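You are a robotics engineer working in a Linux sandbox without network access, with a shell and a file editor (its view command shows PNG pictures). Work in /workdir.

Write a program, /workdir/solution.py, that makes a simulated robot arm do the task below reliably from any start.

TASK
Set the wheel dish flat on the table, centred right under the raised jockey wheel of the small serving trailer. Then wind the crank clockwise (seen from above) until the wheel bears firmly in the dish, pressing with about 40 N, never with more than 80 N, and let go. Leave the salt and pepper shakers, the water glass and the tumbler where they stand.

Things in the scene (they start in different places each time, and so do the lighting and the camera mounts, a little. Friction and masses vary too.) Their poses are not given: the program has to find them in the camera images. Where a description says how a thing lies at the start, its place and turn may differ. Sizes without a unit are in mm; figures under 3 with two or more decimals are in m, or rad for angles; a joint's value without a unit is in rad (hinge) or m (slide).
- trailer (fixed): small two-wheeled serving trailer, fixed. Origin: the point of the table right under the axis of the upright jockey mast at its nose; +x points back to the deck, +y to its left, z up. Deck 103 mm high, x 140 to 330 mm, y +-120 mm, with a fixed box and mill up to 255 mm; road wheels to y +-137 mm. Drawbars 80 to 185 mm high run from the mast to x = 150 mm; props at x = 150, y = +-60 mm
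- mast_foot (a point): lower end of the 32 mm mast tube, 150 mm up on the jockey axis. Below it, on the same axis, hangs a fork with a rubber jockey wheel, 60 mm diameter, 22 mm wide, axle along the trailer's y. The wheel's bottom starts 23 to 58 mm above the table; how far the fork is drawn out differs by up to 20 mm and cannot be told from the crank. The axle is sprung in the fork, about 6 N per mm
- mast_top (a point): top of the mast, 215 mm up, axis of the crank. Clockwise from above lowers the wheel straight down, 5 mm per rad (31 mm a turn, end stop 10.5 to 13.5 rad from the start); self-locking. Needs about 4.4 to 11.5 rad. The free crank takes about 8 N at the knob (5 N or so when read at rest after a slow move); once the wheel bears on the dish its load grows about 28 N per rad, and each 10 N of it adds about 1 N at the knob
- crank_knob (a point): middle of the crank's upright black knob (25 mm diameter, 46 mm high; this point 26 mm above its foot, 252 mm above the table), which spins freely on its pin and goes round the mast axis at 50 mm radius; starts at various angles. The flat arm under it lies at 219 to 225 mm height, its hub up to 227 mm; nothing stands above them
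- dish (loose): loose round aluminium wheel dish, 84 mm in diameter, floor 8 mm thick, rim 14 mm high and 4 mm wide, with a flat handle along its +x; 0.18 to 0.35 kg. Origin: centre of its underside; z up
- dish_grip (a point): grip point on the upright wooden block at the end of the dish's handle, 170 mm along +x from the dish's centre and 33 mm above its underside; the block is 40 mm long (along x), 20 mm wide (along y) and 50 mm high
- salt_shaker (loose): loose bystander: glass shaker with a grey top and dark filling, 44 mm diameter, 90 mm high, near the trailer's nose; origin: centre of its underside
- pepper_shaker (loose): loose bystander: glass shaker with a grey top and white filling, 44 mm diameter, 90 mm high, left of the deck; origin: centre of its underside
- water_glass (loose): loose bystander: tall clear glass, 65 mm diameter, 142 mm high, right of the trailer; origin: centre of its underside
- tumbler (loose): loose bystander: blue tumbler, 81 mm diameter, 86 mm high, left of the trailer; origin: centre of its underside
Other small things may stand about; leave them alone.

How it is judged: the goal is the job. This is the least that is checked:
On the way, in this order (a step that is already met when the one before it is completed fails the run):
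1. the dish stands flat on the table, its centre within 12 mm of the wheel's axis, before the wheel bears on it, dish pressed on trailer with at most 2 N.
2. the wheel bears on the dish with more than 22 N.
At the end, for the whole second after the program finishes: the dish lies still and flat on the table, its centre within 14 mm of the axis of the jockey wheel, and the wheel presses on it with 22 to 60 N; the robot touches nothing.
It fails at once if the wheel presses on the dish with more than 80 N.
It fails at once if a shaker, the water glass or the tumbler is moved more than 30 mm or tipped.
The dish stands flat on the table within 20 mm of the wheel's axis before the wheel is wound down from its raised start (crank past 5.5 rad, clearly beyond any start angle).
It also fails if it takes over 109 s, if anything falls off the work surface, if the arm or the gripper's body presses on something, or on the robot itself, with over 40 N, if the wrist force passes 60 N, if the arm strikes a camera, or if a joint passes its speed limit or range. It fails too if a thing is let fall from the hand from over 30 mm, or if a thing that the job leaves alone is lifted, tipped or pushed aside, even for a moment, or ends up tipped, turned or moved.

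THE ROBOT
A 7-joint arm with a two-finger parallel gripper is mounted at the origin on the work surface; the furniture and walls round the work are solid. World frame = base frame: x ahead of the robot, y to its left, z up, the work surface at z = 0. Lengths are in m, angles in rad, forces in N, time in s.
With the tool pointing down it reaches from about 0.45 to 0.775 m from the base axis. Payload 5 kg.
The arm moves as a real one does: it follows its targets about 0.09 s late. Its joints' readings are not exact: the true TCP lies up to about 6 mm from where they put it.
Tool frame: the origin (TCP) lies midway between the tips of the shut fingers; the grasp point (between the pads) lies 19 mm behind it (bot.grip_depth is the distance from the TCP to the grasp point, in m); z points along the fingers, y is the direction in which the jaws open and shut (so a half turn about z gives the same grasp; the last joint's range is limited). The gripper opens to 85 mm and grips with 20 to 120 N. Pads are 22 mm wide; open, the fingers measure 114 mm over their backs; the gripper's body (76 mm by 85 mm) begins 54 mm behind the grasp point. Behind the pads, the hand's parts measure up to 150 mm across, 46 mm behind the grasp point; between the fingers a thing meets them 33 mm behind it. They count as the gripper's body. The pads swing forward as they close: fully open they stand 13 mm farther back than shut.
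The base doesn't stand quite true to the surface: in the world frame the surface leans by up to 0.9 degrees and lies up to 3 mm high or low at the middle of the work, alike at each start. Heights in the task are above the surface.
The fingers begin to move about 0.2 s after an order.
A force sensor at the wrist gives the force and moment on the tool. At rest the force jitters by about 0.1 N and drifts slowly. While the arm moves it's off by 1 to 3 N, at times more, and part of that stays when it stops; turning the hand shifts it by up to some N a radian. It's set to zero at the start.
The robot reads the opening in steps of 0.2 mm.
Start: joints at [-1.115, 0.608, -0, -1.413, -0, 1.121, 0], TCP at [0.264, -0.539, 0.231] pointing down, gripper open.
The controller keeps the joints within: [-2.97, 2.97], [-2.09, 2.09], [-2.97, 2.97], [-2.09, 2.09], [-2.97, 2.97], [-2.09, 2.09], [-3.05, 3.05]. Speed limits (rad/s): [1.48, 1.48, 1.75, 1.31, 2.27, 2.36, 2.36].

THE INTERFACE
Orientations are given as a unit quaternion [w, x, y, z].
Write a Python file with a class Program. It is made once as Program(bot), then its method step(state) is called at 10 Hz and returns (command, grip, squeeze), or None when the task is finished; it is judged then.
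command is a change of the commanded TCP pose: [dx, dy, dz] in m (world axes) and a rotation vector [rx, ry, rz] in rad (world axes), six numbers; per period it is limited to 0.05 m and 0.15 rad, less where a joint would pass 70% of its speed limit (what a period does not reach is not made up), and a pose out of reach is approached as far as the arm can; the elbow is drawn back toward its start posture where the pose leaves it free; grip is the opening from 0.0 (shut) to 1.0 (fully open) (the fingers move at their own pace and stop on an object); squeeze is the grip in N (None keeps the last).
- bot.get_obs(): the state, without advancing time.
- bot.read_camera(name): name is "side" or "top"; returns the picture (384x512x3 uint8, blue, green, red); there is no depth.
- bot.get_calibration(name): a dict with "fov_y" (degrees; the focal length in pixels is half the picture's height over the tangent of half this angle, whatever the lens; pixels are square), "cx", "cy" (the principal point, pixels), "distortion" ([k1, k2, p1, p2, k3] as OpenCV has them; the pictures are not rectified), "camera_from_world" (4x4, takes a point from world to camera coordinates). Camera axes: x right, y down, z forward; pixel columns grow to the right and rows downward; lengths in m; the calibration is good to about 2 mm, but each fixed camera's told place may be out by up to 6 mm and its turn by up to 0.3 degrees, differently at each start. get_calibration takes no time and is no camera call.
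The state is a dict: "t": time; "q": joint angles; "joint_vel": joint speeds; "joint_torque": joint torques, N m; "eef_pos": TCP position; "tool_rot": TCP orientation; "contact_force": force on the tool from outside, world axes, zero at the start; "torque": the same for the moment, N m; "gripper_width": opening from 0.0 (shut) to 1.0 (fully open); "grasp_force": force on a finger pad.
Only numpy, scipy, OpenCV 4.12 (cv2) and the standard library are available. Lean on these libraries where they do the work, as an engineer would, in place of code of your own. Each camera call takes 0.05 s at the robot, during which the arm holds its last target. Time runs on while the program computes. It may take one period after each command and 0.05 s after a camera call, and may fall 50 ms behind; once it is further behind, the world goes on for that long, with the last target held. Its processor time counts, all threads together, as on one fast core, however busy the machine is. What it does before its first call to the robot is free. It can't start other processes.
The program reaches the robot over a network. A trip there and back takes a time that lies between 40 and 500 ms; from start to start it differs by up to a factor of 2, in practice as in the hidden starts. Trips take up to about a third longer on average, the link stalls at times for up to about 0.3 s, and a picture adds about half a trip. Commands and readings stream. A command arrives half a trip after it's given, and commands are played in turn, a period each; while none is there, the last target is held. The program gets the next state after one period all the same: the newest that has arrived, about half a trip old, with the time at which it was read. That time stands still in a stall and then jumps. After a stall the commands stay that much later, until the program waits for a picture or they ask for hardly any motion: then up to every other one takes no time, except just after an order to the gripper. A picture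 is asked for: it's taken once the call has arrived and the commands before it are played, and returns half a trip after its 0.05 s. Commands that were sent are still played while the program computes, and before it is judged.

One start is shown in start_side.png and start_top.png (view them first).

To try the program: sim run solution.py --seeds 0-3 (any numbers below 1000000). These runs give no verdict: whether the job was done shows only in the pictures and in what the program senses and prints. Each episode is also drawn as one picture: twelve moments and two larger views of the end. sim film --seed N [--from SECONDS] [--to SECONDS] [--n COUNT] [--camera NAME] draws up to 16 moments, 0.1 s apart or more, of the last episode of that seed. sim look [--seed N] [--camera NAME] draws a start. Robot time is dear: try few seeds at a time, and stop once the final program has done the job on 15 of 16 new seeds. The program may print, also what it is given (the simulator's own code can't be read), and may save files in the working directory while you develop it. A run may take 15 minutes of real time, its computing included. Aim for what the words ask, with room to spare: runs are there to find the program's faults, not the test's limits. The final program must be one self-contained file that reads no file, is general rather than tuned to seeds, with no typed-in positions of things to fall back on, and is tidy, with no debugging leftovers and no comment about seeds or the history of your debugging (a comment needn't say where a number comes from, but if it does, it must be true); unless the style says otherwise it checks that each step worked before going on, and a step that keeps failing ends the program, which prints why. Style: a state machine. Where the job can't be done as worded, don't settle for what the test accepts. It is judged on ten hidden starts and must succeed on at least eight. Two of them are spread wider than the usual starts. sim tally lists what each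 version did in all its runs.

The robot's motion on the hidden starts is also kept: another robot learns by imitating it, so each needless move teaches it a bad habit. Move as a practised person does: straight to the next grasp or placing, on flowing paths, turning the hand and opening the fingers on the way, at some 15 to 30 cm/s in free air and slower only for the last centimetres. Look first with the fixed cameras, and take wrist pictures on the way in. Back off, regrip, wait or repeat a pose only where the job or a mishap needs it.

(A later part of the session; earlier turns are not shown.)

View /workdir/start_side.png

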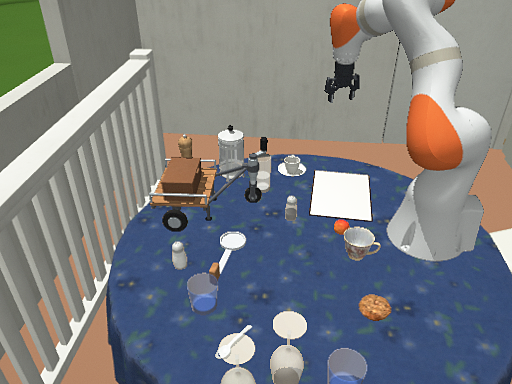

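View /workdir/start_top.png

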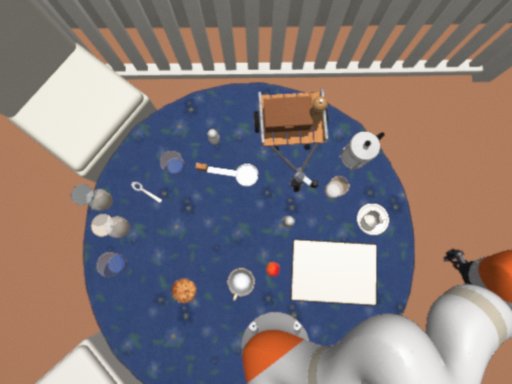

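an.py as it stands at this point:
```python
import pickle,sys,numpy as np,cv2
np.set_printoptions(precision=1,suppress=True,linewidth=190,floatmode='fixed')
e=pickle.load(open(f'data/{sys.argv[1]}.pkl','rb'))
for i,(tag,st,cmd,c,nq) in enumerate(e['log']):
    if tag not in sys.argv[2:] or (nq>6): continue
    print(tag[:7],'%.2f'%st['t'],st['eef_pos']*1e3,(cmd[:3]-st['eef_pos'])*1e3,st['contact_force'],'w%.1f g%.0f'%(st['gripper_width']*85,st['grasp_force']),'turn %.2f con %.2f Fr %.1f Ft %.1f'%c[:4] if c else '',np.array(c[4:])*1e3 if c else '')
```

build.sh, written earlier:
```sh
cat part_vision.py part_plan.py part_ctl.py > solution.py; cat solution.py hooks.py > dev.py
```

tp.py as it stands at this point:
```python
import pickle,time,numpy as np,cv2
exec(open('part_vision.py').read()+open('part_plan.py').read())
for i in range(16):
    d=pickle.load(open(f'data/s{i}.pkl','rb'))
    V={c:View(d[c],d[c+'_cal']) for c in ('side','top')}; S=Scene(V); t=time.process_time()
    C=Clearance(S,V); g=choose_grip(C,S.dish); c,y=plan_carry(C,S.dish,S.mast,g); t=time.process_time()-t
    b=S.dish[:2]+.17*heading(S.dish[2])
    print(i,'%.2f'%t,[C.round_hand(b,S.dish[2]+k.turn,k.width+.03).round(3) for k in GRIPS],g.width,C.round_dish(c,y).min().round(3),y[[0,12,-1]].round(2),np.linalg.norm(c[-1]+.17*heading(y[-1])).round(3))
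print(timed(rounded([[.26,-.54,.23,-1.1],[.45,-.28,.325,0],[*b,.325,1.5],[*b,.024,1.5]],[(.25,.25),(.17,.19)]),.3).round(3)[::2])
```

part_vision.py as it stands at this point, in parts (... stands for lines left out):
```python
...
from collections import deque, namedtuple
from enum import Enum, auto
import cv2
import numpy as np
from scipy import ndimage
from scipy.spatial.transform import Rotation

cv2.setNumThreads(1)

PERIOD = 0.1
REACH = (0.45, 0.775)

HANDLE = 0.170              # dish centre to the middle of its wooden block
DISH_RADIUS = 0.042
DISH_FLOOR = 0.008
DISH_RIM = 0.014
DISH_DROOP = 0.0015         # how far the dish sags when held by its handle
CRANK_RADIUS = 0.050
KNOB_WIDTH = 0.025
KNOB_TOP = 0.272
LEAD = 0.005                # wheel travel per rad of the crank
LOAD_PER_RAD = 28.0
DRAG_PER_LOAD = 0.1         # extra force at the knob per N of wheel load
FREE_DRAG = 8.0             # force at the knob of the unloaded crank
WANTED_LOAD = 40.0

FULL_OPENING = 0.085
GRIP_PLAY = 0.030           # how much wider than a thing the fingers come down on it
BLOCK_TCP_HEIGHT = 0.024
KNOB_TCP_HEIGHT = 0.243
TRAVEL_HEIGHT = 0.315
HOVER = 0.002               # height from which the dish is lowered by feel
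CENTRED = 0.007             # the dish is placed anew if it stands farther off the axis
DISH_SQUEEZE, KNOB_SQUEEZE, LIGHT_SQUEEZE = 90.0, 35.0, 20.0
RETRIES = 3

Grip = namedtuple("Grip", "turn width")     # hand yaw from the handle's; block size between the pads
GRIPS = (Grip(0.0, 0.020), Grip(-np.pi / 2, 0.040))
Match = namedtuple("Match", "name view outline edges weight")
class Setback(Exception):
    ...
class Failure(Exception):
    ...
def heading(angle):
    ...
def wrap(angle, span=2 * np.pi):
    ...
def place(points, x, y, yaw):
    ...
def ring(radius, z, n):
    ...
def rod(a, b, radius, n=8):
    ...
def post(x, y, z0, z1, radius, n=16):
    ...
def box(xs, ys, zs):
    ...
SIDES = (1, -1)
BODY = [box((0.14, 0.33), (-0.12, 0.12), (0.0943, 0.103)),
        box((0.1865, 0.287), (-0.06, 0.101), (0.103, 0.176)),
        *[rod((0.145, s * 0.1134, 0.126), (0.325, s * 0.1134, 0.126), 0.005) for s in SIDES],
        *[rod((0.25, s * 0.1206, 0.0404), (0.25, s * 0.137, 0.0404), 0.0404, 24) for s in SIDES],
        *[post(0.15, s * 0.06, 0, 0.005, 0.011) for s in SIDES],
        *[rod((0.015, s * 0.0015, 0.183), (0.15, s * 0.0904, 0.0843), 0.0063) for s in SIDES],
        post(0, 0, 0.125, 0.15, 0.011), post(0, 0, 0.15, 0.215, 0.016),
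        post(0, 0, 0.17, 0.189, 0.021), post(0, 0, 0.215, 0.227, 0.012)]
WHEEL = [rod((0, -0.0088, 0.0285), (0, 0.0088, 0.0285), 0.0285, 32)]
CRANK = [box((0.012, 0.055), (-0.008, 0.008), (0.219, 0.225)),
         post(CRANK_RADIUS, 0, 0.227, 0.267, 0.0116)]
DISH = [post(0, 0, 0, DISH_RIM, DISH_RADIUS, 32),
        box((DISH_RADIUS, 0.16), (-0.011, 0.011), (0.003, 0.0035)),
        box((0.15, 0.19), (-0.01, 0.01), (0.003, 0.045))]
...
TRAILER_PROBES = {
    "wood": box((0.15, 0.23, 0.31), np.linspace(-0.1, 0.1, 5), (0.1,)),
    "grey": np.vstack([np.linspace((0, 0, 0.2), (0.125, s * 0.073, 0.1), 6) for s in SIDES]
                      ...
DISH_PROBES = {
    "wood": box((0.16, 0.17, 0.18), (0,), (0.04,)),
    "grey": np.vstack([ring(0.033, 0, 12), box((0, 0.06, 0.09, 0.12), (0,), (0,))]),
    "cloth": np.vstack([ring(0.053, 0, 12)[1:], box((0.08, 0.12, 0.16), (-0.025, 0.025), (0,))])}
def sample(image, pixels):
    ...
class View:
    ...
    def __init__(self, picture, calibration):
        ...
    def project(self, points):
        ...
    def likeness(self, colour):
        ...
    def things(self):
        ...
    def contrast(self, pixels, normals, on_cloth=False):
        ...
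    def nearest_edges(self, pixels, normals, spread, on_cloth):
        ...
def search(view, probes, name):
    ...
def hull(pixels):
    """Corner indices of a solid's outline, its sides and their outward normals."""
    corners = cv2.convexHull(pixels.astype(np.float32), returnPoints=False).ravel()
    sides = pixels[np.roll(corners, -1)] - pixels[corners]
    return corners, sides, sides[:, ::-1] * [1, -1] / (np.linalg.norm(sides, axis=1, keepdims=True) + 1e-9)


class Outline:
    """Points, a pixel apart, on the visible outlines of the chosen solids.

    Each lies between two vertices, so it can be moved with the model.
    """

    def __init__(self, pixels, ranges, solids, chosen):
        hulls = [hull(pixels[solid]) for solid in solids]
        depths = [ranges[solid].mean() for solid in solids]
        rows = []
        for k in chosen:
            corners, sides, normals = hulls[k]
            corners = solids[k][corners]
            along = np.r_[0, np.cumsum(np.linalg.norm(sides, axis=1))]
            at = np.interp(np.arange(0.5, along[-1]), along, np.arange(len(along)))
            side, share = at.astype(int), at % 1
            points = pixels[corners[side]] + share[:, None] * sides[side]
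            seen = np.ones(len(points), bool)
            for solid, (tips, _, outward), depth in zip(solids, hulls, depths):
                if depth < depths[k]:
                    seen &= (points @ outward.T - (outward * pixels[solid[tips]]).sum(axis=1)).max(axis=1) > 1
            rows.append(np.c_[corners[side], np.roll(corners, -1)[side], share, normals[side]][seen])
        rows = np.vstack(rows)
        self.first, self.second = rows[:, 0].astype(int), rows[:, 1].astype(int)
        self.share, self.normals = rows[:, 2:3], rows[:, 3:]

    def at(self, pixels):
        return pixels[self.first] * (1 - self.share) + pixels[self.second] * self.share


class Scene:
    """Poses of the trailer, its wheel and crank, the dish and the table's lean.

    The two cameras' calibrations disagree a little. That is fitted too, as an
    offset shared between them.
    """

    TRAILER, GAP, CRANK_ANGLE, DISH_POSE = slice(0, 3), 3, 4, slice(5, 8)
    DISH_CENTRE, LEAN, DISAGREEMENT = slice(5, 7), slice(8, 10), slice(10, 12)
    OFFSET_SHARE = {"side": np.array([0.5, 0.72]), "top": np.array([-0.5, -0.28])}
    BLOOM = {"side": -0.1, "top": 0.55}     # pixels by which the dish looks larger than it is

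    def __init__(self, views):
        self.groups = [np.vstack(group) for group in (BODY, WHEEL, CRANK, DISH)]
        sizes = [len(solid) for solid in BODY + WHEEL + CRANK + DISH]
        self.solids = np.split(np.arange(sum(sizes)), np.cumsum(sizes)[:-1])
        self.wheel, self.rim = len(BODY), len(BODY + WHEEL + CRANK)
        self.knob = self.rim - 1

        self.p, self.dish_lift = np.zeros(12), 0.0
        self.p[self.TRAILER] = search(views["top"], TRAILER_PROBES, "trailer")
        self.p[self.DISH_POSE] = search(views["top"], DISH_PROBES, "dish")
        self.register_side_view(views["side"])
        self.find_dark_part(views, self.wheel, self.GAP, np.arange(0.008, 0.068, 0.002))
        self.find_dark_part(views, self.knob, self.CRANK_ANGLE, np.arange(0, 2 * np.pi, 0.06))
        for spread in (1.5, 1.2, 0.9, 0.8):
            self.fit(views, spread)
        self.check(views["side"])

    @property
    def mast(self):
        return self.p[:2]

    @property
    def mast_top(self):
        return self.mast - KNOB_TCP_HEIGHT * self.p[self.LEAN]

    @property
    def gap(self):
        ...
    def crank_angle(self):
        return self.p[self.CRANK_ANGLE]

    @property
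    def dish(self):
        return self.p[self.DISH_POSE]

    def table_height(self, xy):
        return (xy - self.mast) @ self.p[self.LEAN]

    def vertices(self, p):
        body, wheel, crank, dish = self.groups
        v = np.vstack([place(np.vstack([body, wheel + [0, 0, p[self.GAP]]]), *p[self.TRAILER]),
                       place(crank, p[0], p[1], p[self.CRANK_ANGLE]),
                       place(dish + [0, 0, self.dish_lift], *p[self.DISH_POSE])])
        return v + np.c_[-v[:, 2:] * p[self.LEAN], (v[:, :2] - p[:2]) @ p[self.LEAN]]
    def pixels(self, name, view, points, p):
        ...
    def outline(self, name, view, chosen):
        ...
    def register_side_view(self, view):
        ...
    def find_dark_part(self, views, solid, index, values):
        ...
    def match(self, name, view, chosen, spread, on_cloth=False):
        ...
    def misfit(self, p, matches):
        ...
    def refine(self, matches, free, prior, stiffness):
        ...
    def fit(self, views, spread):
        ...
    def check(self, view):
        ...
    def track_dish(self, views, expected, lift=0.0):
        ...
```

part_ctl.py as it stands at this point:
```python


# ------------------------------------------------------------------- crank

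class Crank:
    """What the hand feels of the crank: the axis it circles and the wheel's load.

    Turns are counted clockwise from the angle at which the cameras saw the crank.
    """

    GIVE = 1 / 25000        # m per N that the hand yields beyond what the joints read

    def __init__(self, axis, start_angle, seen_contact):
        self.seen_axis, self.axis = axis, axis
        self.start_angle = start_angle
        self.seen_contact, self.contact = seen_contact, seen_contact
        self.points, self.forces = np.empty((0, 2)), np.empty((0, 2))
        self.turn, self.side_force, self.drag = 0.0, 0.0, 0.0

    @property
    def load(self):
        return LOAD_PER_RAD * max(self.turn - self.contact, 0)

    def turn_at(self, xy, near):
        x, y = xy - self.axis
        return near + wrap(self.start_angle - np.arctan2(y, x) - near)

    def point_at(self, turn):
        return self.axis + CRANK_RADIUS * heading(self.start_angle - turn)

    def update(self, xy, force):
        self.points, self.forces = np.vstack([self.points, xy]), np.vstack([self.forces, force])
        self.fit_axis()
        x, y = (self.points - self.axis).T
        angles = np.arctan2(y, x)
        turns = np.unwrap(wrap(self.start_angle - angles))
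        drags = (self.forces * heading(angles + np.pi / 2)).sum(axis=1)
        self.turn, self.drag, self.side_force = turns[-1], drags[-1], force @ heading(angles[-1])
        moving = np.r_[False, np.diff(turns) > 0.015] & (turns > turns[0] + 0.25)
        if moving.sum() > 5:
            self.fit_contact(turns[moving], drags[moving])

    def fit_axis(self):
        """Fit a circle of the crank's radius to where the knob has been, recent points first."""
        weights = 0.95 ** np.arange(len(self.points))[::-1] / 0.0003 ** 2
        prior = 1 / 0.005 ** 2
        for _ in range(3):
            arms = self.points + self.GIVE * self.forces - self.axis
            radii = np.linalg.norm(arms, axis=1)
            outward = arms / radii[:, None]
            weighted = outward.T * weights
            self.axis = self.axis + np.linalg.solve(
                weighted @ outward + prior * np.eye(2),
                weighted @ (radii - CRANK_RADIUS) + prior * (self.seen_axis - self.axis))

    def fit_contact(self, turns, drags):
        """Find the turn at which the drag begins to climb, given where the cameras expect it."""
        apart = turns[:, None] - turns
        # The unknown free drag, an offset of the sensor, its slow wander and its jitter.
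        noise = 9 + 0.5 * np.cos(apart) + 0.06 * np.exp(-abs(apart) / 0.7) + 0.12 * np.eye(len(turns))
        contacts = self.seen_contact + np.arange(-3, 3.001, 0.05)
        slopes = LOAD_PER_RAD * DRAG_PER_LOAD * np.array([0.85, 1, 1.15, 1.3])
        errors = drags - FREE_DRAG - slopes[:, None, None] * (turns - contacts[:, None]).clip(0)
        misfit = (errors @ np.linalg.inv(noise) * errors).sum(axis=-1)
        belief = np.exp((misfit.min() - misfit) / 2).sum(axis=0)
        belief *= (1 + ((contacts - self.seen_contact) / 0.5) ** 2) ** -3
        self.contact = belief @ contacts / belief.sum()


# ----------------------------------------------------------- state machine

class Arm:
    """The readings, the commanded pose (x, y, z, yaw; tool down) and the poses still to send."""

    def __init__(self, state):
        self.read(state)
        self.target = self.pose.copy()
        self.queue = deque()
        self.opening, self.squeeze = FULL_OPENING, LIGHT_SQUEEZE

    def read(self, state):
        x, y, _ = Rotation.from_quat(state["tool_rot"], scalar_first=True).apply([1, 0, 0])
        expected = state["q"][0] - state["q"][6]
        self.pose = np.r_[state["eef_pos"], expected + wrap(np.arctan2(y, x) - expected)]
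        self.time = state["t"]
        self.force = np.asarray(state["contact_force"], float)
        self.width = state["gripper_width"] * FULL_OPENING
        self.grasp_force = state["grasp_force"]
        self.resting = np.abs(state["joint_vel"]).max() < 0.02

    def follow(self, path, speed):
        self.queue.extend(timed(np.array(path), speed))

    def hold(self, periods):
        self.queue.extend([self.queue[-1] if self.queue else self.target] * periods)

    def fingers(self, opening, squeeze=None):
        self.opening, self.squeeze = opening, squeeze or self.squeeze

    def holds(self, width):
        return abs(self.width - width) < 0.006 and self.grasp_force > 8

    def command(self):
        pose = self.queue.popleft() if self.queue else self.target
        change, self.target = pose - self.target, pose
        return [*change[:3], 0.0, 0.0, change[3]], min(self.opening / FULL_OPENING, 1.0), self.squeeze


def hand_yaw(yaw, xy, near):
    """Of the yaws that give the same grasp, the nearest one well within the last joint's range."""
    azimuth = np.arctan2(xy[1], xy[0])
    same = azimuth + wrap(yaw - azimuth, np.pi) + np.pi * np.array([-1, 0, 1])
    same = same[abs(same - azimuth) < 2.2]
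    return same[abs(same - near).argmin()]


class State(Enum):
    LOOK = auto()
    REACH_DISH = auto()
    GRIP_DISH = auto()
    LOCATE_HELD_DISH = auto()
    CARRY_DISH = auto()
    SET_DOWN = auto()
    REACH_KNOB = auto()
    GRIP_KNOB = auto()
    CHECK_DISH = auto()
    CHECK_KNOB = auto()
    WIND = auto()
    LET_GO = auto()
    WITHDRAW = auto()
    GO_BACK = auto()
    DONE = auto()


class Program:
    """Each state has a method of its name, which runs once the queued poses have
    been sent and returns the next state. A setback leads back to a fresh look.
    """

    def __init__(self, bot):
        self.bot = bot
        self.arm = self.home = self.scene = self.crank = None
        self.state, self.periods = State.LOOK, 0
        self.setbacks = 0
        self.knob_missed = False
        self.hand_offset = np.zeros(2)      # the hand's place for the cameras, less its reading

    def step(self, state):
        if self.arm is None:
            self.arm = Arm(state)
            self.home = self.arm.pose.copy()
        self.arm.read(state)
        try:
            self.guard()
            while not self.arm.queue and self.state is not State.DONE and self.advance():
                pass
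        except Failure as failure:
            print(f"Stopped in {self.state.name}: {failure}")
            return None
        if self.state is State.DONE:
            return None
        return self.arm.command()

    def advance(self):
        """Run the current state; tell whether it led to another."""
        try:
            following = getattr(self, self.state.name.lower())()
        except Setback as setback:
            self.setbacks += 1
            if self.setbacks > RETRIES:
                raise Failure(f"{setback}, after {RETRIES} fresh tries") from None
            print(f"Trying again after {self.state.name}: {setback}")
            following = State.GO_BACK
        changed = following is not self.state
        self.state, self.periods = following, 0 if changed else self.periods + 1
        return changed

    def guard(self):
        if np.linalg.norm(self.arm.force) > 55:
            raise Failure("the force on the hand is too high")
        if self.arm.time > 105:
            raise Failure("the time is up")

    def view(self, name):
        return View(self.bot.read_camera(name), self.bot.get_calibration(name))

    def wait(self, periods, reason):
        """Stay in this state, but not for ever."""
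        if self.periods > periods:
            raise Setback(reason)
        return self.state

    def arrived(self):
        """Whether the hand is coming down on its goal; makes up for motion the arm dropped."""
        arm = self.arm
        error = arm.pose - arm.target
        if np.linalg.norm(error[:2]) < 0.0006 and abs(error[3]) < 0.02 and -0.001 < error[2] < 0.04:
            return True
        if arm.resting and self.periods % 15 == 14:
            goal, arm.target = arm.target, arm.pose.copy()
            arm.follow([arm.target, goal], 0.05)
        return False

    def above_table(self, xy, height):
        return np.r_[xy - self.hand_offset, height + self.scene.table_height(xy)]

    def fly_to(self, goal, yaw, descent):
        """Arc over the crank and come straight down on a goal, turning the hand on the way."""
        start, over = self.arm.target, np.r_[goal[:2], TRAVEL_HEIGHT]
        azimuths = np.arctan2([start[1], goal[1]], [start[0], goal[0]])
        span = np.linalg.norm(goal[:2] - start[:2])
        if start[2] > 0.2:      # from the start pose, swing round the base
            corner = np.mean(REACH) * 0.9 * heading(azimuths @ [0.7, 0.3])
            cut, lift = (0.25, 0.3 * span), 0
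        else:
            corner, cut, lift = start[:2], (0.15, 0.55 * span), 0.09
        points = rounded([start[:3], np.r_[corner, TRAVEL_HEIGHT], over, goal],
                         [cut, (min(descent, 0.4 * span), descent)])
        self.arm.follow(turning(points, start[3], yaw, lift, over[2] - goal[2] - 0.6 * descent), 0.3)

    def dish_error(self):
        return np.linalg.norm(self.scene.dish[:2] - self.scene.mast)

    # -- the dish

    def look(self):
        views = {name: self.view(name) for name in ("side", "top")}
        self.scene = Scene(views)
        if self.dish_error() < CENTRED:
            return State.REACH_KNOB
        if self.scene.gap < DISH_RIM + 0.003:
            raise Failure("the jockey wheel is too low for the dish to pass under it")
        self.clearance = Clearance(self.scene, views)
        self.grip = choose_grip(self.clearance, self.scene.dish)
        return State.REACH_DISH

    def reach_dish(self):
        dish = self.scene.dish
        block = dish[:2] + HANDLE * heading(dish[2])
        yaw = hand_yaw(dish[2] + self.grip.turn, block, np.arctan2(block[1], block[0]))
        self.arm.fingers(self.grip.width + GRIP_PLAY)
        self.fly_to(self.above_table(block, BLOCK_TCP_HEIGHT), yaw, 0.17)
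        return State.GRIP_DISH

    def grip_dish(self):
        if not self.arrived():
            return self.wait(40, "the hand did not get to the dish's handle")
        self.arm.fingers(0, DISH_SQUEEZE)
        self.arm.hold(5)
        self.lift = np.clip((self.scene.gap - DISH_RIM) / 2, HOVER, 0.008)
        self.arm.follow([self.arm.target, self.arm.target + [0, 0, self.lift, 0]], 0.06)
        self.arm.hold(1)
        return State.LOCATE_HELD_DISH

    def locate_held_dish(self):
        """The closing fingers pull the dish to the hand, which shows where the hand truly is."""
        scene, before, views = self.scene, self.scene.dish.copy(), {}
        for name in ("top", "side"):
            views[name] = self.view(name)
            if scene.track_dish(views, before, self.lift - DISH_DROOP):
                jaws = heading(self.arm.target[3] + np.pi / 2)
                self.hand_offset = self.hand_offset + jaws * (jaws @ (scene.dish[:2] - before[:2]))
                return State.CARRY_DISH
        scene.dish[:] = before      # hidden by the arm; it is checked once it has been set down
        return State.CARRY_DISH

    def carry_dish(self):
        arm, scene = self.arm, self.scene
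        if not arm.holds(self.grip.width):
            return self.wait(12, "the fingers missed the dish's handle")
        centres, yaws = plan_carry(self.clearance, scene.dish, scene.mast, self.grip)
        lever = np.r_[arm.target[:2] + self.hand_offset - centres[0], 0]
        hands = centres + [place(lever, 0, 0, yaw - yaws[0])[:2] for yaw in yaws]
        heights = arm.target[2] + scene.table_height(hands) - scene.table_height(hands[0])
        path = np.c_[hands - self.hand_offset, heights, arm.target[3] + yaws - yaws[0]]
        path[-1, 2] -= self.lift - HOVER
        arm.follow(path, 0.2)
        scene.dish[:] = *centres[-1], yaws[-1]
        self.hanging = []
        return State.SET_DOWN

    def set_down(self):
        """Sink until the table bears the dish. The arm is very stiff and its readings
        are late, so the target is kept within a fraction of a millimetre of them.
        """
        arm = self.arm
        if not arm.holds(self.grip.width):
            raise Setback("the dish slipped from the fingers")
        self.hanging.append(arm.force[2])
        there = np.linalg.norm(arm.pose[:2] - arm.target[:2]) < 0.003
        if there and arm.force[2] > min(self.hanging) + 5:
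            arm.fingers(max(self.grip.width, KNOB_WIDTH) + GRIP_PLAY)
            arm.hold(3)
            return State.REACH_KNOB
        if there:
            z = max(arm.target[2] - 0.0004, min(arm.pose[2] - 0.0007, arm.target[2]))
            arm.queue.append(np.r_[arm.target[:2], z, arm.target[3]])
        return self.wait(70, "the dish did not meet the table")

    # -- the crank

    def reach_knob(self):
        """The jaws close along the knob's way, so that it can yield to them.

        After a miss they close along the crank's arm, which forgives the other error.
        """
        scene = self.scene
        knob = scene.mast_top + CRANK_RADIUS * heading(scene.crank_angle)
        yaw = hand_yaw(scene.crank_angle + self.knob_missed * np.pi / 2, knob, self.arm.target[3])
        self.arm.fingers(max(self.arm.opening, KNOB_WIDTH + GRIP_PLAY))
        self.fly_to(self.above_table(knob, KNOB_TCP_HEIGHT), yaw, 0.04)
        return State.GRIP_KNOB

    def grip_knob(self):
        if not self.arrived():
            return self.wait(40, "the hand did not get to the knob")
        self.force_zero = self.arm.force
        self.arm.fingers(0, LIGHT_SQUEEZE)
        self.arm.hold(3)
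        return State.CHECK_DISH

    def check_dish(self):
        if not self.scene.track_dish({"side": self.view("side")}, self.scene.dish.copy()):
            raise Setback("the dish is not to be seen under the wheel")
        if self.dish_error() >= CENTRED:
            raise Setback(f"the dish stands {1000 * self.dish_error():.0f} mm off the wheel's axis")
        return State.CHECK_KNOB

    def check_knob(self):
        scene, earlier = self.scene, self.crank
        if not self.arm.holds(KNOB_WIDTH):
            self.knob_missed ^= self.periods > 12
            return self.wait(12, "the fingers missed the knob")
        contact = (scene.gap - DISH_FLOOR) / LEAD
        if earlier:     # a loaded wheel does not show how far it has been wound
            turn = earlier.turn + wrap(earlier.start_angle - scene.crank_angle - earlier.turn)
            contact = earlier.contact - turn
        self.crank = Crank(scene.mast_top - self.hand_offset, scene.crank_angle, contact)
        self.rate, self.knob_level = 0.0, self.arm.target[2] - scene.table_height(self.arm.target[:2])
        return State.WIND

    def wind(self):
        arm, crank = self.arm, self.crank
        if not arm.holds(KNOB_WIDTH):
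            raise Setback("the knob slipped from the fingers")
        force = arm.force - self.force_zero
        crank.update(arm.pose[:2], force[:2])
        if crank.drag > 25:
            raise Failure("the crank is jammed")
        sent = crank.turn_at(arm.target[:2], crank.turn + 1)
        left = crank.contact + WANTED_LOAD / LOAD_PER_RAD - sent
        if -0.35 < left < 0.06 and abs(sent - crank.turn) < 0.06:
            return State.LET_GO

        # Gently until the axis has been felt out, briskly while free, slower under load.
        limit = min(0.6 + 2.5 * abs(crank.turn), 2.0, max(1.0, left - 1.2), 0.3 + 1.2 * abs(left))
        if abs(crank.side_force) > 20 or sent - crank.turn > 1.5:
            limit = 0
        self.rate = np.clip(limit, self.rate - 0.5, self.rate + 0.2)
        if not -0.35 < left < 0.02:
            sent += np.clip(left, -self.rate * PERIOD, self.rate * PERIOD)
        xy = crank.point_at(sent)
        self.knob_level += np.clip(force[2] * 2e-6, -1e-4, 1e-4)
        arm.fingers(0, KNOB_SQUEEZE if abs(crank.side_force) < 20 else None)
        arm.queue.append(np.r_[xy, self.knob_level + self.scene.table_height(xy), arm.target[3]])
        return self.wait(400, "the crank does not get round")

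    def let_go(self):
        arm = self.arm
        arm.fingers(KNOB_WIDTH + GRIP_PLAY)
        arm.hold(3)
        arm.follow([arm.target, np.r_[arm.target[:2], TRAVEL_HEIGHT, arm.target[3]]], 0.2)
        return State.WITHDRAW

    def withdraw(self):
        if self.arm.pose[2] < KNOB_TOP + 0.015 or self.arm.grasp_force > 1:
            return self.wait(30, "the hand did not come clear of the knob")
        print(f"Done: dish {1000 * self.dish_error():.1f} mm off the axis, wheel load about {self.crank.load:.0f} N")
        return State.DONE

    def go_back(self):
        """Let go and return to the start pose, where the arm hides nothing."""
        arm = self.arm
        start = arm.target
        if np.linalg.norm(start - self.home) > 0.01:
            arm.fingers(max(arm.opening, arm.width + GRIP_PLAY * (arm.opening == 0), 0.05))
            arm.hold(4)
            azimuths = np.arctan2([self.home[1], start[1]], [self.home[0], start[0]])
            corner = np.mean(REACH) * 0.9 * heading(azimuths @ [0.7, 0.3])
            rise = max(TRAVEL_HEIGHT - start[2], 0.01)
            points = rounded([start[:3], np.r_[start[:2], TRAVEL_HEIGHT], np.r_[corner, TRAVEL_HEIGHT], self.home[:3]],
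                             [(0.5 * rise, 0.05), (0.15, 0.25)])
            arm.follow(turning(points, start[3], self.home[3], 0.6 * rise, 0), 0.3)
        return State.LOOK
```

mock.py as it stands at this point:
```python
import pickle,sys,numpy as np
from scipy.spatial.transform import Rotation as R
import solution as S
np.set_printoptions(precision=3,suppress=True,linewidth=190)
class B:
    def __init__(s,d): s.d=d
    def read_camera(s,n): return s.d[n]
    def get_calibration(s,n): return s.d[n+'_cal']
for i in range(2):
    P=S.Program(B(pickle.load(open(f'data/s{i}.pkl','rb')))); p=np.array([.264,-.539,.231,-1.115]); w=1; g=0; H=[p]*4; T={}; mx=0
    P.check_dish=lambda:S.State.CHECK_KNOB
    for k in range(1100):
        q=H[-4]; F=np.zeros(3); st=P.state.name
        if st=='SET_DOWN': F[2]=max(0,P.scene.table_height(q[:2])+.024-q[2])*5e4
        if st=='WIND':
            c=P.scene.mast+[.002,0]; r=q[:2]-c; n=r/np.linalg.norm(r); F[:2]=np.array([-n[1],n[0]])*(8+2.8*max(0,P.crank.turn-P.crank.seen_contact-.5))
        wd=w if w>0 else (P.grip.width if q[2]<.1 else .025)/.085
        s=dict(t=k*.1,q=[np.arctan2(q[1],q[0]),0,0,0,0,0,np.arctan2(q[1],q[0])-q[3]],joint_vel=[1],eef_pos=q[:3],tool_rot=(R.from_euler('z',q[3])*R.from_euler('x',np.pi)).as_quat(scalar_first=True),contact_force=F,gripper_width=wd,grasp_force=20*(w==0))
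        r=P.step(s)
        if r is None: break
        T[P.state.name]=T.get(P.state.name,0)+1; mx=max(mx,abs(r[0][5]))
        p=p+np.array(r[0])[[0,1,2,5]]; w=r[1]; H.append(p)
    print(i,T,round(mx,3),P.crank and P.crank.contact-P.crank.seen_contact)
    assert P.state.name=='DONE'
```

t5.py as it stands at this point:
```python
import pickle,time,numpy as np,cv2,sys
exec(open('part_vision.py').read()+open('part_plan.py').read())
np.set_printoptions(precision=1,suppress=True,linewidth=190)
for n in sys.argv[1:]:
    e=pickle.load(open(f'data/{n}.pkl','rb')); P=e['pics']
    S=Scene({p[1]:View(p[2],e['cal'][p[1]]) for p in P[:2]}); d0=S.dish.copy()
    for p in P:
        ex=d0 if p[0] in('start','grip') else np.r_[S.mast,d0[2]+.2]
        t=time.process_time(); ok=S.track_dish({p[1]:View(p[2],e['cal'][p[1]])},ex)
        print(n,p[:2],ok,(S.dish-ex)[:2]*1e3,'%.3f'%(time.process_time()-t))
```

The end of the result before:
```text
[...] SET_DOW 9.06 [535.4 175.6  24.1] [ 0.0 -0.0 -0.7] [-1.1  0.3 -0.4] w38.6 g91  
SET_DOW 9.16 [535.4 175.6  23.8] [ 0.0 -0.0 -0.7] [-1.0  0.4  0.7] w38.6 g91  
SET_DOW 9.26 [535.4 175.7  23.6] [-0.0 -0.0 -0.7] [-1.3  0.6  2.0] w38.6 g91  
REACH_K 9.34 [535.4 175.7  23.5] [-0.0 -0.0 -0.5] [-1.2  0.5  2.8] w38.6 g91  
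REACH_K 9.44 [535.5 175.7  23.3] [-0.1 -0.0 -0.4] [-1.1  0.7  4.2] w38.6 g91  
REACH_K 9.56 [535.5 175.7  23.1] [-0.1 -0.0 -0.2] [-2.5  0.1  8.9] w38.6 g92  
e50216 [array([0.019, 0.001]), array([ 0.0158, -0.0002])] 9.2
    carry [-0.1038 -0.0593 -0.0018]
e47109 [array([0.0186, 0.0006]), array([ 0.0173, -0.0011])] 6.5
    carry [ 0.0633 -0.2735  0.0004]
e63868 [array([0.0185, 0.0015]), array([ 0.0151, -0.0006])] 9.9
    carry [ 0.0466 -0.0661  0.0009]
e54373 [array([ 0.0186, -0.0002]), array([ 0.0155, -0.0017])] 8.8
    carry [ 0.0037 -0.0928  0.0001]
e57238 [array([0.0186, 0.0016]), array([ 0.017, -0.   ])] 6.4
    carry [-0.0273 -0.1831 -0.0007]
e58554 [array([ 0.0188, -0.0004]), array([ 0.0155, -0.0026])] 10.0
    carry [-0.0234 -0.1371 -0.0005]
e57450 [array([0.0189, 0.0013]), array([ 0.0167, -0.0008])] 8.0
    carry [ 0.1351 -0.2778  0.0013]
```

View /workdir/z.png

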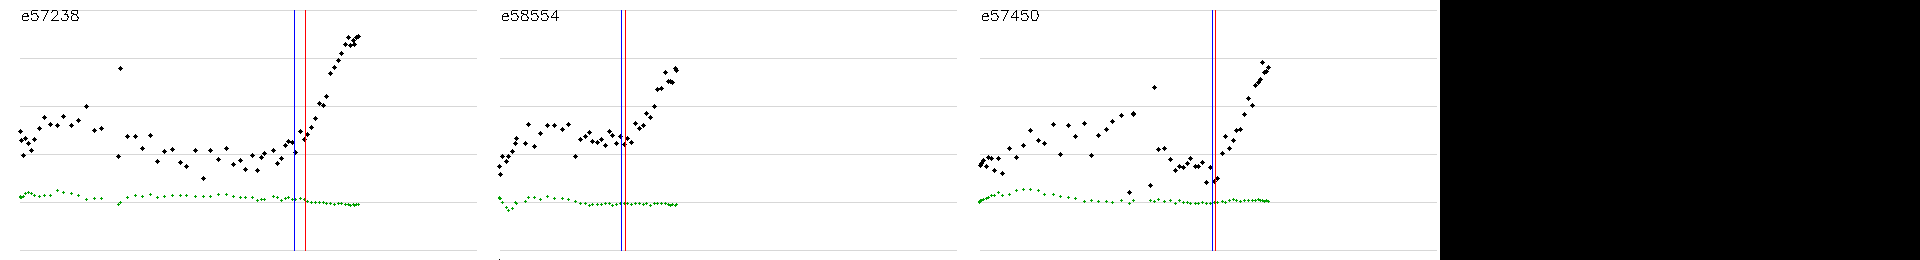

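```bash
cd /workdir; python3 - <<'E'
def rep(s,a,b):
    assert a in s,a
    return s.replace(a,b)
s=open('part_vision.py').read()
s=rep(s,'''    @property
    def mast_top(self):
        return self.mast - KNOB_TCP_HEIGHT * self.p[self.LEAN]

''','')
s=rep(s,'''    def table_height(self, xy):
        return (xy - self.mast) @ self.p[self.LEAN]

''','')
s=rep(s,"REACH = (0.45, 0.775)\n","REACH = (0.45, 0.775)\n# Rise of the table per m of x and y in the arm's readings, measured by touching it.\nTABLE_SLOPE = np.array([0.0135, 0.0015])\n")
s=rep(s,"HOVER = 0.002 ","HOVER = 0.0013").replace("CENTRED = 0.007","CENTRED = 0.008")
open('part_vision.py','w').write(s)

s=open('part_ctl.py').read()
s=rep(s,'''        self.opening, self.squeeze = FULL_OPENING, LIGHT_SQUEEZE
''','''        self.opening, self.squeeze, self.closed = FULL_OPENING, LIGHT_SQUEEZE, False
''')
s=rep(s,'''    def fingers(self, opening, squeeze=None):
        self.opening, self.squeeze = opening, squeeze or self.squeeze

    def holds(self, width):
        return abs(self.width - width) < 0.006 and self.grasp_force > 8
''','''    def close(self, squeeze):
        self.closed, self.squeeze = True, squeeze

    def release(self):
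        """Open the fingers again, and give them time to start."""
        self.closed = False
        self.hold(3)

    def holds(self, width):
        return -0.0035 < self.width - width < 0.012 and self.grasp_force > 8
''')
s=rep(s,"min(self.opening / FULL_OPENING, 1.0), self.squeeze","0.0 if self.closed else self.opening / FULL_OPENING, self.squeeze")
s=rep(s,"self.arm.fingers(self.grip.width + GRIP_PLAY)","self.arm.opening = self.grip.width + GRIP_PLAY")
s=rep(s,"self.arm.fingers(0, DISH_SQUEEZE)","self.arm.close(DISH_SQUEEZE)")
s=rep(s,'''            arm.fingers(max(self.grip.width, KNOB_WIDTH) + GRIP_PLAY)
            arm.hold(3)
''','''            arm.release()
''')
s=rep(s,"self.arm.fingers(max(self.arm.opening, KNOB_WIDTH + GRIP_PLAY))","self.arm.opening = max(self.arm.opening, KNOB_WIDTH + GRIP_PLAY)")
s=rep(s,"self.arm.fingers(0, LIGHT_SQUEEZE)","self.arm.close(LIGHT_SQUEEZE)")
s=rep(s,'''        arm.fingers(KNOB_WIDTH + GRIP_PLAY)
        arm.hold(3)
''','''        arm.release()
''')
s=rep(s,'''            arm.fingers(max(arm.opening, arm.width + GRIP_PLAY * (arm.opening == 0), 0.05))
            arm.hold(4)
            azimuths = np.arctan2([self.home[1], start[1]], [self.home[0], start[0]])
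            corner = np.mean(REACH) * 0.9 * heading(azimuths @ [0.7, 0.3])
''','''            arm.release()
            corner = self.swing_corner(start)
''')
s=rep(s,'''        return np.r_[xy - self.hand_offset, height + self.scene.table_height(xy)]
''','''        """Where the hand must go to be at a height over a point that the cameras see on the table."""
        return np.r_[xy - self.hand_offset - height * TABLE_SLOPE, height + (xy - self.scene.mast) @ TABLE_SLOPE]

    def swing_corner(self, point):
        """A via point that leads round the base between the start pose and a point of the work."""
        azimuths = np.arctan2([self.home[1], point[1]], [self.home[0], point[0]])
        return 0.9 * np.mean(REACH) * heading(azimuths @ [0.7, 0.3])
''')
s=rep(s,"        azimuths = np.arctan2([start[1], goal[1]], [start[0], goal[0]])\n","")
s=rep(s,'''        if start[2] > 0.2:      # from the start pose, swing round the base
            corner = np.mean(REACH) * 0.9 * heading(azimuths @ [0.7, 0.3])
            cut, lift = (0.25, 0.3 * span), 0
''','''        if np.allclose(start, self.home):
            corner, cut, lift = self.swing_corner(goal), (0.25, 0.3 * span), 0
''')
s=rep(s,'''        if self.dish_error() < CENTRED:
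            return State.REACH_KNOB
        if self.scene.gap < DISH_RIM + 0.003:
''','''        movable = self.scene.gap > DISH_RIM + 0.003
        if self.dish_error() < (0.6 * CENTRED if movable else CENTRED):
            return State.REACH_KNOB
        if not movable:
''')
s=rep(s,"arm.target[2] + scene.table_height(hands) - scene.table_height(hands[0])","arm.target[2] + (hands - hands[0]) @ TABLE_SLOPE")
s=rep(s,"        self.hanging = []\n","        self.hanging_force = 0.0\n")
s=rep(s,"        self.hanging.append(arm.force[2])\n","        self.hanging_force = min(self.hanging_force, arm.force[2]) if self.periods else arm.force[2]\n").replace("        self.hanging_force = 0.0\n","")
s=rep(s,"min(self.hanging) + 5","self.hanging_force + 4.5")
s=rep(s,"arm.target[2] - 0.0004, min(arm.pose[2] - 0.0007","arm.target[2] - 0.0003, min(arm.pose[2] - 0.0005")
s=rep(s,"knob = scene.mast_top +","knob = scene.mast +")
s=rep(s,'''        self.crank = Crank(scene.mast_top - self.hand_offset, scene.crank_angle, contact)
        self.rate, self.knob_level = 0.0, self.arm.target[2] - scene.table_height(self.arm.target[:2])
''','''        self.crank = Crank(self.above_table(scene.mast, KNOB_TCP_HEIGHT)[:2], scene.crank_angle, contact)
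        self.rate = 0.0
        self.yielded = np.r_[0, 0, self.arm.target[2] - self.arm.target[:2] @ TABLE_SLOPE]
''')
s=rep(s,"crank.turn_at(arm.target[:2], crank.turn + 1)","crank.turn_at(arm.target[:2] - self.yielded[:2], crank.turn + 1)")
s=rep(s,'''        self.knob_level += np.clip(force[2] * 2e-6, -1e-4, 1e-4)
        arm.fingers(0, KNOB_SQUEEZE if abs(crank.side_force) < 20 else None)
        arm.queue.append(np.r_[xy, self.knob_level + self.scene.table_height(xy), arm.target[3]])
''','''        outward = heading(crank.start_angle - crank.turn)
        self.yielded += np.r_[3e-6 * crank.side_force * outward, 2e-6 * force[2]]
        if abs(crank.side_force) < 20:
            arm.close(KNOB_SQUEEZE)
        arm.queue.append(np.r_[np.r_[xy, xy @ TABLE_SLOPE] + self.yielded, arm.target[3]])
''')
s=rep(s,"self.fit_contact(turns[moving], drags[moving])","self.fit_contact(turns[moving], ndimage.median_filter(drags[moving], 3, mode=\"nearest\"))")
s=rep(s,"0.06 * np.exp(-abs(apart) / 0.7) + 0.12","0.15 * np.exp(-abs(apart) / 0.7) + 0.12")
open('part_ctl.py','w').write(s)
s=open('mock.py').read()
s=rep(s,"P.scene.table_height(q[:2])+.024-q[2]","(q[:2]-P.scene.mast)@S.TABLE_SLOPE+.024-q[2]").replace("range(2)","range(4)")
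open('mock.py','w').write(s)
E
cat > replay.py <<'E'
import pickle,sys,numpy as np,solution as S
for n in sys.argv[1:]:
    e=pickle.load(open(f'data/{n}.pkl','rb')); W=[l for l in e['log'] if l[0]=='WIND' and l[3]]; o=[]
    for d in (0,-.6,.6):
        c=S.Crank(np.array(W[0][3][4:]),e['p'][4],W[0][3][1]+d)
        for l in W: c.update(l[1]['eef_pos'][:2],(l[1]['contact_force']-e['zero'])[:2])
        o.append(round(c.contact-W[0][3][1],2))
    print(n,'was %.2f'%(W[-1][3][1]-W[0][3][1]),'now (prior shifted 0,-.6,+.6)',*o)
E
sh build.sh; export OMP_NUM_THREADS=1; python3 replay.py e50216 e47109 e63868 e54373 e57238 e58554 e57450;  python3 mock.py && sim run dev.py --seeds 9,11,15,100,101 | grep -v drawn | head -60
```

```text
e50216 was 0.64 now (prior shifted 0,-.6,+.6) 0.57 0.61 0.68
e47109 was 0.30 now (prior shifted 0,-.6,+.6) 0.25 0.23 0.43
e63868 was 0.22 now (prior shifted 0,-.6,+.6) 0.27 0.19 0.61
e54373 was 0.33 now (prior shifted 0,-.6,+.6) 0.3 0.28 0.43
e57238 was 0.30 now (prior shifted 0,-.6,+.6) 0.23 0.17 0.39
e58554 was 0.12 now (prior shifted 0,-.6,+.6) 0.11 -0.31 0.38
e57450 was 0.10 now (prior shifted 0,-.6,+.6) 0.09 0.05 0.22
Done: dish 0.0 mm off the axis, wheel load about 39 N
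0 {'GRIP_DISH': 45, 'LOCATE_HELD_DISH': 9, 'SET_DOWN': 30, 'REACH_KNOB': 3, 'GRIP_KNOB': 23, 'CHECK_DISH': 3, 'WIND': 58, 'WITHDRAW': 11} 0.046 0.4393616275301211
Done: dish 0.0 mm off the axis, wheel load about 39 N
1 {'GRIP_DISH': 42, 'LOCATE_HELD_DISH': 9, 'SET_DOWN': 31, 'REACH_KNOB': 3, 'GRIP_KNOB': 23, 'CHECK_DISH': 3, 'WIND': 77, 'WITHDRAW': 11} 0.123 0.46953930728695426
Done: dish 0.0 mm off the axis, wheel load about 38 N
2 {'GRIP_DISH': 43, 'LOCATE_HELD_DISH': 9, 'SET_DOWN': 27, 'REACH_KNOB': 3, 'GRIP_KNOB': 24, 'CHECK_DISH': 3, 'WIND': 66, 'WITHDRAW': 11} 0.079 0.46298730833014723
Done: dish 0.0 mm off the axis, wheel load about 39 N
3 {'GRIP_DISH': 46, 'LOCATE_HELD_DISH': 9, 'SET_DOWN': 35, 'REACH_KNOB': 3, 'GRIP_KNOB': 24, 'CHECK_DISH': 3, 'WIND': 73, 'WITHDRAW': 11} 0.123 0.4760786406287236
seed 9: ran (23.87 s, 0.33 s of it while the program computed)
  peaks (forces smoothed over 0.04 s; joint_speed as a share of its limit): {'wrist_N': 22.49, 'joint_speed': 0.47}
  printed:
    Done: dish 2.8 mm off the axis, wheel load about 38 N
    e52859 GRIP_DISH:46/3N LOCATE_HELD_DISH:9/25N SET_DOWN:27/5N REACH_KNOB:3/22N GRIP_KNOB:33/23N CHECK_DISH:3/2N CHECK_KNOB:1/1N WIND:76/13N WITHDRAW:11/13N DONE:1/1N
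    knob in hand [ 1.5 -2.2] maxFr 8
    grip 0.02 off [3.1 1.1] axis-seen [-4.  -3.4] dish [ 2.7 -0.5] gap 46.5 contact-seen 0.48 table -0.1 lean [-0.0012  0.0024] pics 4
seed 11: ran (20.37 s, 0.42 s of it while the program computed)
  peaks (forces smoothed over 0.04 s; joint_speed as a share of its limit): {'wrist_N': 16.09, 'joint_speed': 0.64}
  printed:
    Done: dish 1.4 mm off the axis, wheel load about 39 N
    e47863 GRIP_DISH:43/6N LOCATE_HELD_DISH:9/7N SET_DOWN:21/3N REACH_KNOB:3/16N GRIP_KNOB:22/16N CHECK_DISH:3/1N CHECK_KNOB:1/0N WIND:56/15N WITHDRAW:12/13N DONE:1/2N
    knob in hand [-1.4  2. ] maxFr 4
    grip 0.02 off [ 0.2 -0.2] axis-seen [-0.8 -0.7] dish [ 1.1 -0.9] gap 30.8 contact-seen 0.15 table 0.1 lean [ 0.004  -0.0015] pics 5
seed 15: ran (20.95 s, 0.35 s of it while the program computed)
  peaks (forces smoothed over 0.04 s; joint_speed as a share of its limit): {'wrist_N': 15.04, 'joint_speed': 0.37}
  printed:
    Done: dish 0.6 mm off the axis, wheel load about 39 N
    e56449 GRIP_DISH:43/3N LOCATE_HELD_DISH:9/8N SET_DOWN:27/3N REACH_KNOB:3/5N GRIP_KNOB:24/16N CHECK_DISH:3/1N CHECK_KNOB:1/1N WIND:56/16N WITHDRAW:11/13N DONE:1/1N
    knob in hand [-0.8 -0.4] maxFr 6
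    grip 0.02 off [-1.  0.] axis-seen [ 1.6 -2.7] dish [0.6 0.2] gap 30.6 contact-seen 0.22 table 0.3 lean [0.0048 0.0008] pics 4
seed 100: ran (20.98 s, 0.29 s of it while the program computed)
  peaks (forces smoothed over 0.04 s; joint_speed as a share of its limit): {'wrist_N': 25.14, 'joint_speed': 0.47}
  printed:
    Done: dish 1.3 mm off the axis, wheel load about 39 N
    e49576 GRIP_DISH:42/8N LOCATE_HELD_DISH:9/10N SET_DOWN:17/4N REACH_KNOB:3/18N GRIP_KNOB:26/19N CHECK_DISH:3/1N CHECK_KNOB:1/1N WIND:70/25N WITHDRAW:11/14N DONE:1/1N
    knob in hand [-1.7  0.1] maxFr 12
    grip 0.02 off [0.8 0.2] axis-seen [1.5 5.4] dish [ 0.7 -1.1] gap 43.4 contact-seen 0.17 table 0.1 lean [0.0026 0.    ] pics 4
seed 101: ran (24.85 s, 0.25 s of it while the program computed)
  peaks (forces smoothed over 0.04 s; joint_speed as a share of its limit): {'wrist_N': 17.0, 'joint_speed': 0.47}
  printed:
    Done: dish 0.6 mm off the axis, wheel load about 38 N
    e61921 GRIP_DISH:49/3N LOCATE_HELD_DISH:9/5N SET_DOWN:45/5N REACH_KNOB:3/10N GRIP_KNOB:32/13N CHECK_DISH:3/2N CHECK_KNOB:1/1N WIND:63/18N WITHDRAW:11/14N DONE:1/1N
    knob in hand [-2.8  1.6] maxFr 5
    grip 0.02 off [2.3 0.6] axis-seen [1.2 1. ] dish [-0.4 -0.4] gap 38.9 contact-seen 0.03 table -0.1 lean [ 0.0069 -0.0026] pics 4
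5 run
```

```bash
cd /workdir; python3 - <<'E'
s=open('hooks.py').read()
s=s.replace("            n='e%d'","""            if c:
                v=s.view('side'); S=s.scene; g0=S.gap; S.p[3]=.008
                for sp in (1.5,1,.8,.8): S.refine([S.match('side',v,[S.wheel],sp)],slice(3,4),S.p[3:4].copy(),np.ones(1))
                print('final gap %.1f load by geometry %.0f'%(S.gap*1e3,5600*(LEAD*c.turn-(g0-S.gap)))); S.p[3]=g0
            n='e%d'""")
open('hooks.py','w').write(s)
E
cat > faults.py <<'E'

_Q=Program
class Program(_Q):
    def fly_to(s,goal,yaw,descent):
        if s.setbacks==0 and descent>.1: goal=goal+[0,0,.06]
        if s.setbacks==2 and descent<.1: goal=goal+np.r_[.03*heading(s.scene.crank_angle),0]
        _Q.fly_to(s,goal,yaw,descent)
    def carry_dish(s):
        if s.setbacks==1: s.scene.p[0]-=.011
        r=_Q.carry_dish(s)
        if s.setbacks==1: s.scene.p[0]+=.011
        return r
E
cat > faults2.py <<'E'

_Q=Program
class Program(_Q):
    def wind(s):
        if s.setbacks==0 and s.crank.load>12: raise Setback('injected slip')
        return _Q.wind(s)
E
sh build.sh; cat dev.py faults.py > dev_f.py; cat dev.py faults2.py > dev_g.py; sim run dev_f.py --seeds 102 | head -20;  sim run dev_g.py --seeds 103 | head -20; sim run dev.py --seeds 104-107 | head -50; python3 an.py e61921 SET_DOWN | cut -c1-100 | head -30
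```

```text
seed 102: ran (57.72 s, 1.1 s of it while the program computed)
  peaks (forces smoothed over 0.04 s; joint_speed as a share of its limit): {'wrist_N': 23.48, 'joint_speed': 0.47}
  printed:
    Trying again after CARRY_DISH: the fingers missed the dish's handle
    Trying again after CHECK_DISH: the dish stands 10 mm off the wheel's axis
    Trying again after CHECK_KNOB: the fingers missed the knob
    Done: dish 1.4 mm off the axis, wheel load about 39 N
    final gap 6.9 load by geometry 40
    e58089 GRIP_DISH:128/3N LOCATE_HELD_DISH:27/6N CARRY_DISH:13/1N LOOK:114/7N SET_DOWN:38/4N REACH_KNOB:6/15N GRIP_KNOB:92/15N CHECK_DISH:9/1N CHECK_KNOB:14/1N WIND:62/22N WITHDRAW:11/14N DONE:1/1N
    knob in hand [1.9 2.8] maxFr 17
    grip 0.02 off [4.8 0.8] axis-seen [-3.2 -1.8] dish [ 0.6 -1.3] gap 37.5 contact-seen 0.26 table 0.2 lean [ 0.0059 -0.0024] pics 15
seed 102 drawn, picture: /workdir/pics/film_43_102.png
1 run
seed 103: ran (28.32 s, 0.68 s of it while the program computed)
  peaks (forces smoothed over 0.04 s; joint_speed as a share of its limit): {'wrist_N': 19.2, 'joint_speed': 0.42}
  printed:
    Trying again after WIND: injected slip
    Done: dish 0.5 mm off the axis, wheel load about 39 N
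    final gap 6.8 load by geometry 28
    e56711 GRIP_DISH:44/2N LOCATE_HELD_DISH:9/6N SET_DOWN:23/4N REACH_KNOB:3/14N GRIP_KNOB:51/14N CHECK_DISH:6/1N CHECK_KNOB:2/0N WIND:60/19N LOOK:31/11N WITHDRAW:11/18N DONE:1/2N
    knob in hand [ 1.1 -1.9] maxFr 14
    grip 0.02 off [ 0.2 -0. ] axis-seen [-4.3 -8.1] dish [-0.2 -0.4] gap 4.8 contact-seen 0.00 table 0.1 lean [0.0037 0.0014] pics 8
seed 103 drawn, picture: /workdir/pics/film_44_103.png
1 run
seed 104: ran (21.92 s, 0.28 s of it while the program computed)
  peaks (forces smoothed over 0.04 s; joint_speed as a share of its limit): {'wrist_N': 16.64, 'joint_speed': 0.46}
  printed:
    Done: dish 0.7 mm off the axis, wheel load about 39 N
    final gap 6.7 load by geometry 34
    e55350 GRIP_DISH:47/3N LOCATE_HELD_DISH:9/7N SET_DOWN:30/4N REACH_KNOB:3/15N GRIP_KNOB:25/17N CHECK_DISH:3/1N CHECK_KNOB:1/1N WIND:57/13N WITHDRAW:11/12N DONE:1/2N
    knob in hand [ 1.9 -0.1] maxFr 5
    grip 0.02 off [-2.2 -0.5] axis-seen [ 0.1 -0.4] dish [ 0.6 -0.4] gap 31.8 contact-seen 0.09 table -0.0 lean [ 0.005  -0.0026] pics 5
seed 105: ran (22.21 s, 0.29 s of it while the program computed)
  peaks (forces smoothed over 0.04 s; joint_speed as a share of its limit): {'wrist_N': 15.62, 'joint_speed': 0.45}
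  printed:
    Done: dish 0.7 mm off the axis, wheel load about 38 N
    final gap 6.5 load by geometry 28
    e60226 GRIP_DISH:46/2N LOCATE_HELD_DISH:9/19N SET_DOWN:26/4N REACH_KNOB:3/11N GRIP_KNOB:26/11N CHECK_DISH:3/1N CHECK_KNOB:1/1N WIND:64/16N WITHDRAW:11/15N DONE:1/1N
    knob in hand [-1.1 -0.4] maxFr 5
    grip 0.02 off [2.9 0.6] axis-seen [ 0.7 -4.3] dish [ 0.3 -0.6] gap 42.5 contact-seen -0.08 table 0.2 lean [0.0042 0.0009] pics 5
seed 106: ran (22.61 s, 0.21 s of it while the program computed)
  peaks (forces smoothed over 0.04 s; joint_speed as a share of its limit): {'wrist_N': 13.0, 'joint_speed': 0.38}
  printed:
    Done: dish 0.6 mm off the axis, wheel load about 39 N
    final gap 6.6 load by geometry 30
    e61980 GRIP_DISH:45/7N LOCATE_HELD_DISH:9/4N SET_DOWN:26/3N REACH_KNOB:3/10N GRIP_KNOB:23/11N CHECK_DISH:3/1N CHECK_KNOB:1/1N WIND:76/13N WITHDRAW:11/13N DONE:1/2N
    knob in hand [1.6 3.2] maxFr 6
    grip 0.02 off [ 1.5 -0.1] axis-seen [-2.5  1. ] dish [-0.2 -0.6] gap 52.2 contact-seen -0.06 table 0.1 lean [ 0.0047 -0.0028] pics 5
seed 107: ran (21.23 s, 0.34 s of it while the program computed)
  peaks (forces smoothed over 0.04 s; joint_speed as a share of its limit): {'wrist_N': 23.38, 'joint_speed': 0.42}
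  printed:
    Done: dish 0.4 mm off the axis, wheel load about 39 N
    final gap 6.6 load by geometry 33
    e51070 GRIP_DISH:42/7N LOCATE_HELD_DISH:9/13N SET_DOWN:24/4N REACH_KNOB:3/22N GRIP_KNOB:23/23N CHECK_DISH:3/1N CHECK_KNOB:1/1N WIND:63/13N WITHDRAW:11/13N DONE:1/1N
    knob in hand [-0.1  4.4] maxFr 6
    grip 0.02 off [2.8 1.1] axis-seen [-1.3 -0.1] dish [-0.3  0.3] gap 38.2 contact-seen 0.07 table 0.3 lean [ 0.0045 -0.0004] pics 5
seed 104 drawn, picture: /workdir/pics/film_48_104.png
seed 105 drawn, picture: /workdir/pics/film_48_105.png
seed 106 drawn, picture: /workdir/pics/film_48_106.png
seed 107 drawn, picture: /workdir/pics/film_48_107.png
4 run
SET_DOW 8.72 [532.0 232.8  31.2] [ 20.2 -72.9   0.2] [ 0.1 -0.7 -1.6] w18.8 g88  
SET_DOW 8.83 [537.6 212.8  31.3] [ 19.7 -71.4   0.2] [-0.2 -0.4 -1.7] w18.8 g88  
SET_DOW 8.84 [538.0 211.2  31.3] [ 24.2 -87.5   0.2] [ 0.5 -0.7 -1.6] w18.8 g88  
SET_DOW 8.84 [538.0 211.2  31.3] [ 27.5 -99.5  -0.3] [ 0.5 -0.7 -1.6] w18.8 g88  
SET_DOW 9.12 [551.4 162.7  31.4] [ 15.8 -57.0  -3.0] [ 2.0 -4.7 -2.0] w18.8 g88  
SET_DOW 9.24 [552.2 159.5  31.4] [ 16.4 -58.9  -5.3] [-1.3  3.6 -2.2] w18.8 g88  
SET_DOW 9.32 [554.8 150.6  31.4] [ 14.6 -52.9  -6.5] [-0.3  1.6 -2.3] w18.8 g88  
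SET_DOW 9.44 [560.5 130.2  31.4] [  8.9 -32.4  -6.6] [-0.4 -2.5 -2.3] w18.8 g88  
SET_DOW 9.53 [564.1 117.1  31.1] [  5.4 -19.4  -6.2] [-0.1 -2.1 -1.3] w18.8 g88  
SET_DOW 9.63 [566.5 108.4  29.4] [  3.0 -10.7  -4.5] [-0.1 -1.6 -1.3] w18.8 g88  
SET_DOW 9.72 [567.8 103.3  27.2] [ 1.6 -5.5 -2.3] [ 0.6 -0.6 -1.5] w18.8 g88  
SET_DOW 9.84 [569.0  98.8  25.3] [ 0.4 -1.1 -0.5] [ 0.0 -1.6 -1.3] w18.8 g88  
SET_DOW 9.94 [569.3  97.8  24.8] [ 0.1 -0.1 -0.3] [ 0.1 -1.0 -1.5] w18.8 g88  
SET_DOW 10.04 [569.3  97.8  24.8] [ 0.1  0.0 -0.5] [ 0.2 -0.9 -1.8] w18.8 g88  
SET_DOW 10.14 [569.4  97.8  24.8] [ 0.1 -0.0 -0.5] [ 0.1 -0.8 -1.5] w18.8 g88  
SET_DOW 10.23 [569.3  97.8  24.8] [ 0.1 -0.0 -0.5] [ 0.2 -0.8 -1.7] w18.8 g88  
SET_DOW 10.31 [569.4  97.8  24.8] [ 0.1 -0.0 -0.5] [ 0.3 -1.0 -1.4] w18.8 g88  
SET_DOW 10.44 [569.4  97.8  24.5] [ 0.1 -0.0 -0.5] [ 0.1 -1.1 -1.5] w18.8 g88  
SET_DOW 10.52 [569.4  97.8  24.4] [ 0.1 -0.0 -0.5] [ 0.2 -1.0 -1.5] w18.8 g88  
SET_DOW 10.62 [569.3  97.8  24.3] [ 0.1 -0.0 -0.5] [ 0.0 -0.7 -1.7] w18.8 g88  
SET_DOW 10.74 [569.4  97.8  24.3] [ 0.1 -0.0 -0.5] [ 0.0 -0.9 -1.6] w18.8 g88  
SET_DOW 10.84 [569.4  97.8  24.2] [ 0.1 -0.0 -0.5] [ 0.3 -0.8 -1.7] w18.8 g88  
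SET_DOW 10.93 [569.4  97.8  24.1] [ 0.1 -0.0 -0.5] [ 0.2 -0.7 -1.4] w18.8 g88  
SET_DOW 11.04 [569.4  97.8  23.9] [ 0.0 -0.0 -0.5] [ 0.1 -0.6 -1.0] w18.8 g88  
SET_DOW 11.14 [569.4  97.8  23.8] [ 0.0 -0.0 -0.5] [ 0.2 -0.7 -0.9] w18.8 g88  
SET_DOW 11.23 [569.4  97.8  23.7] [ 0.0 -0.0 -0.5] [-0.0 -0.7 -0.6] w18.8 g88  
SET_DOW 11.34 [569.4  97.8  23.7] [ 0.0 -0.0 -0.5] [-0.1 -0.8 -0.4] w18.8 g88  
SET_DOW 11.43 [569.4  97.8  23.6] [ 0.0 -0.0 -0.5] [-0.2 -0.5 -0.3] w18.8 g88
```

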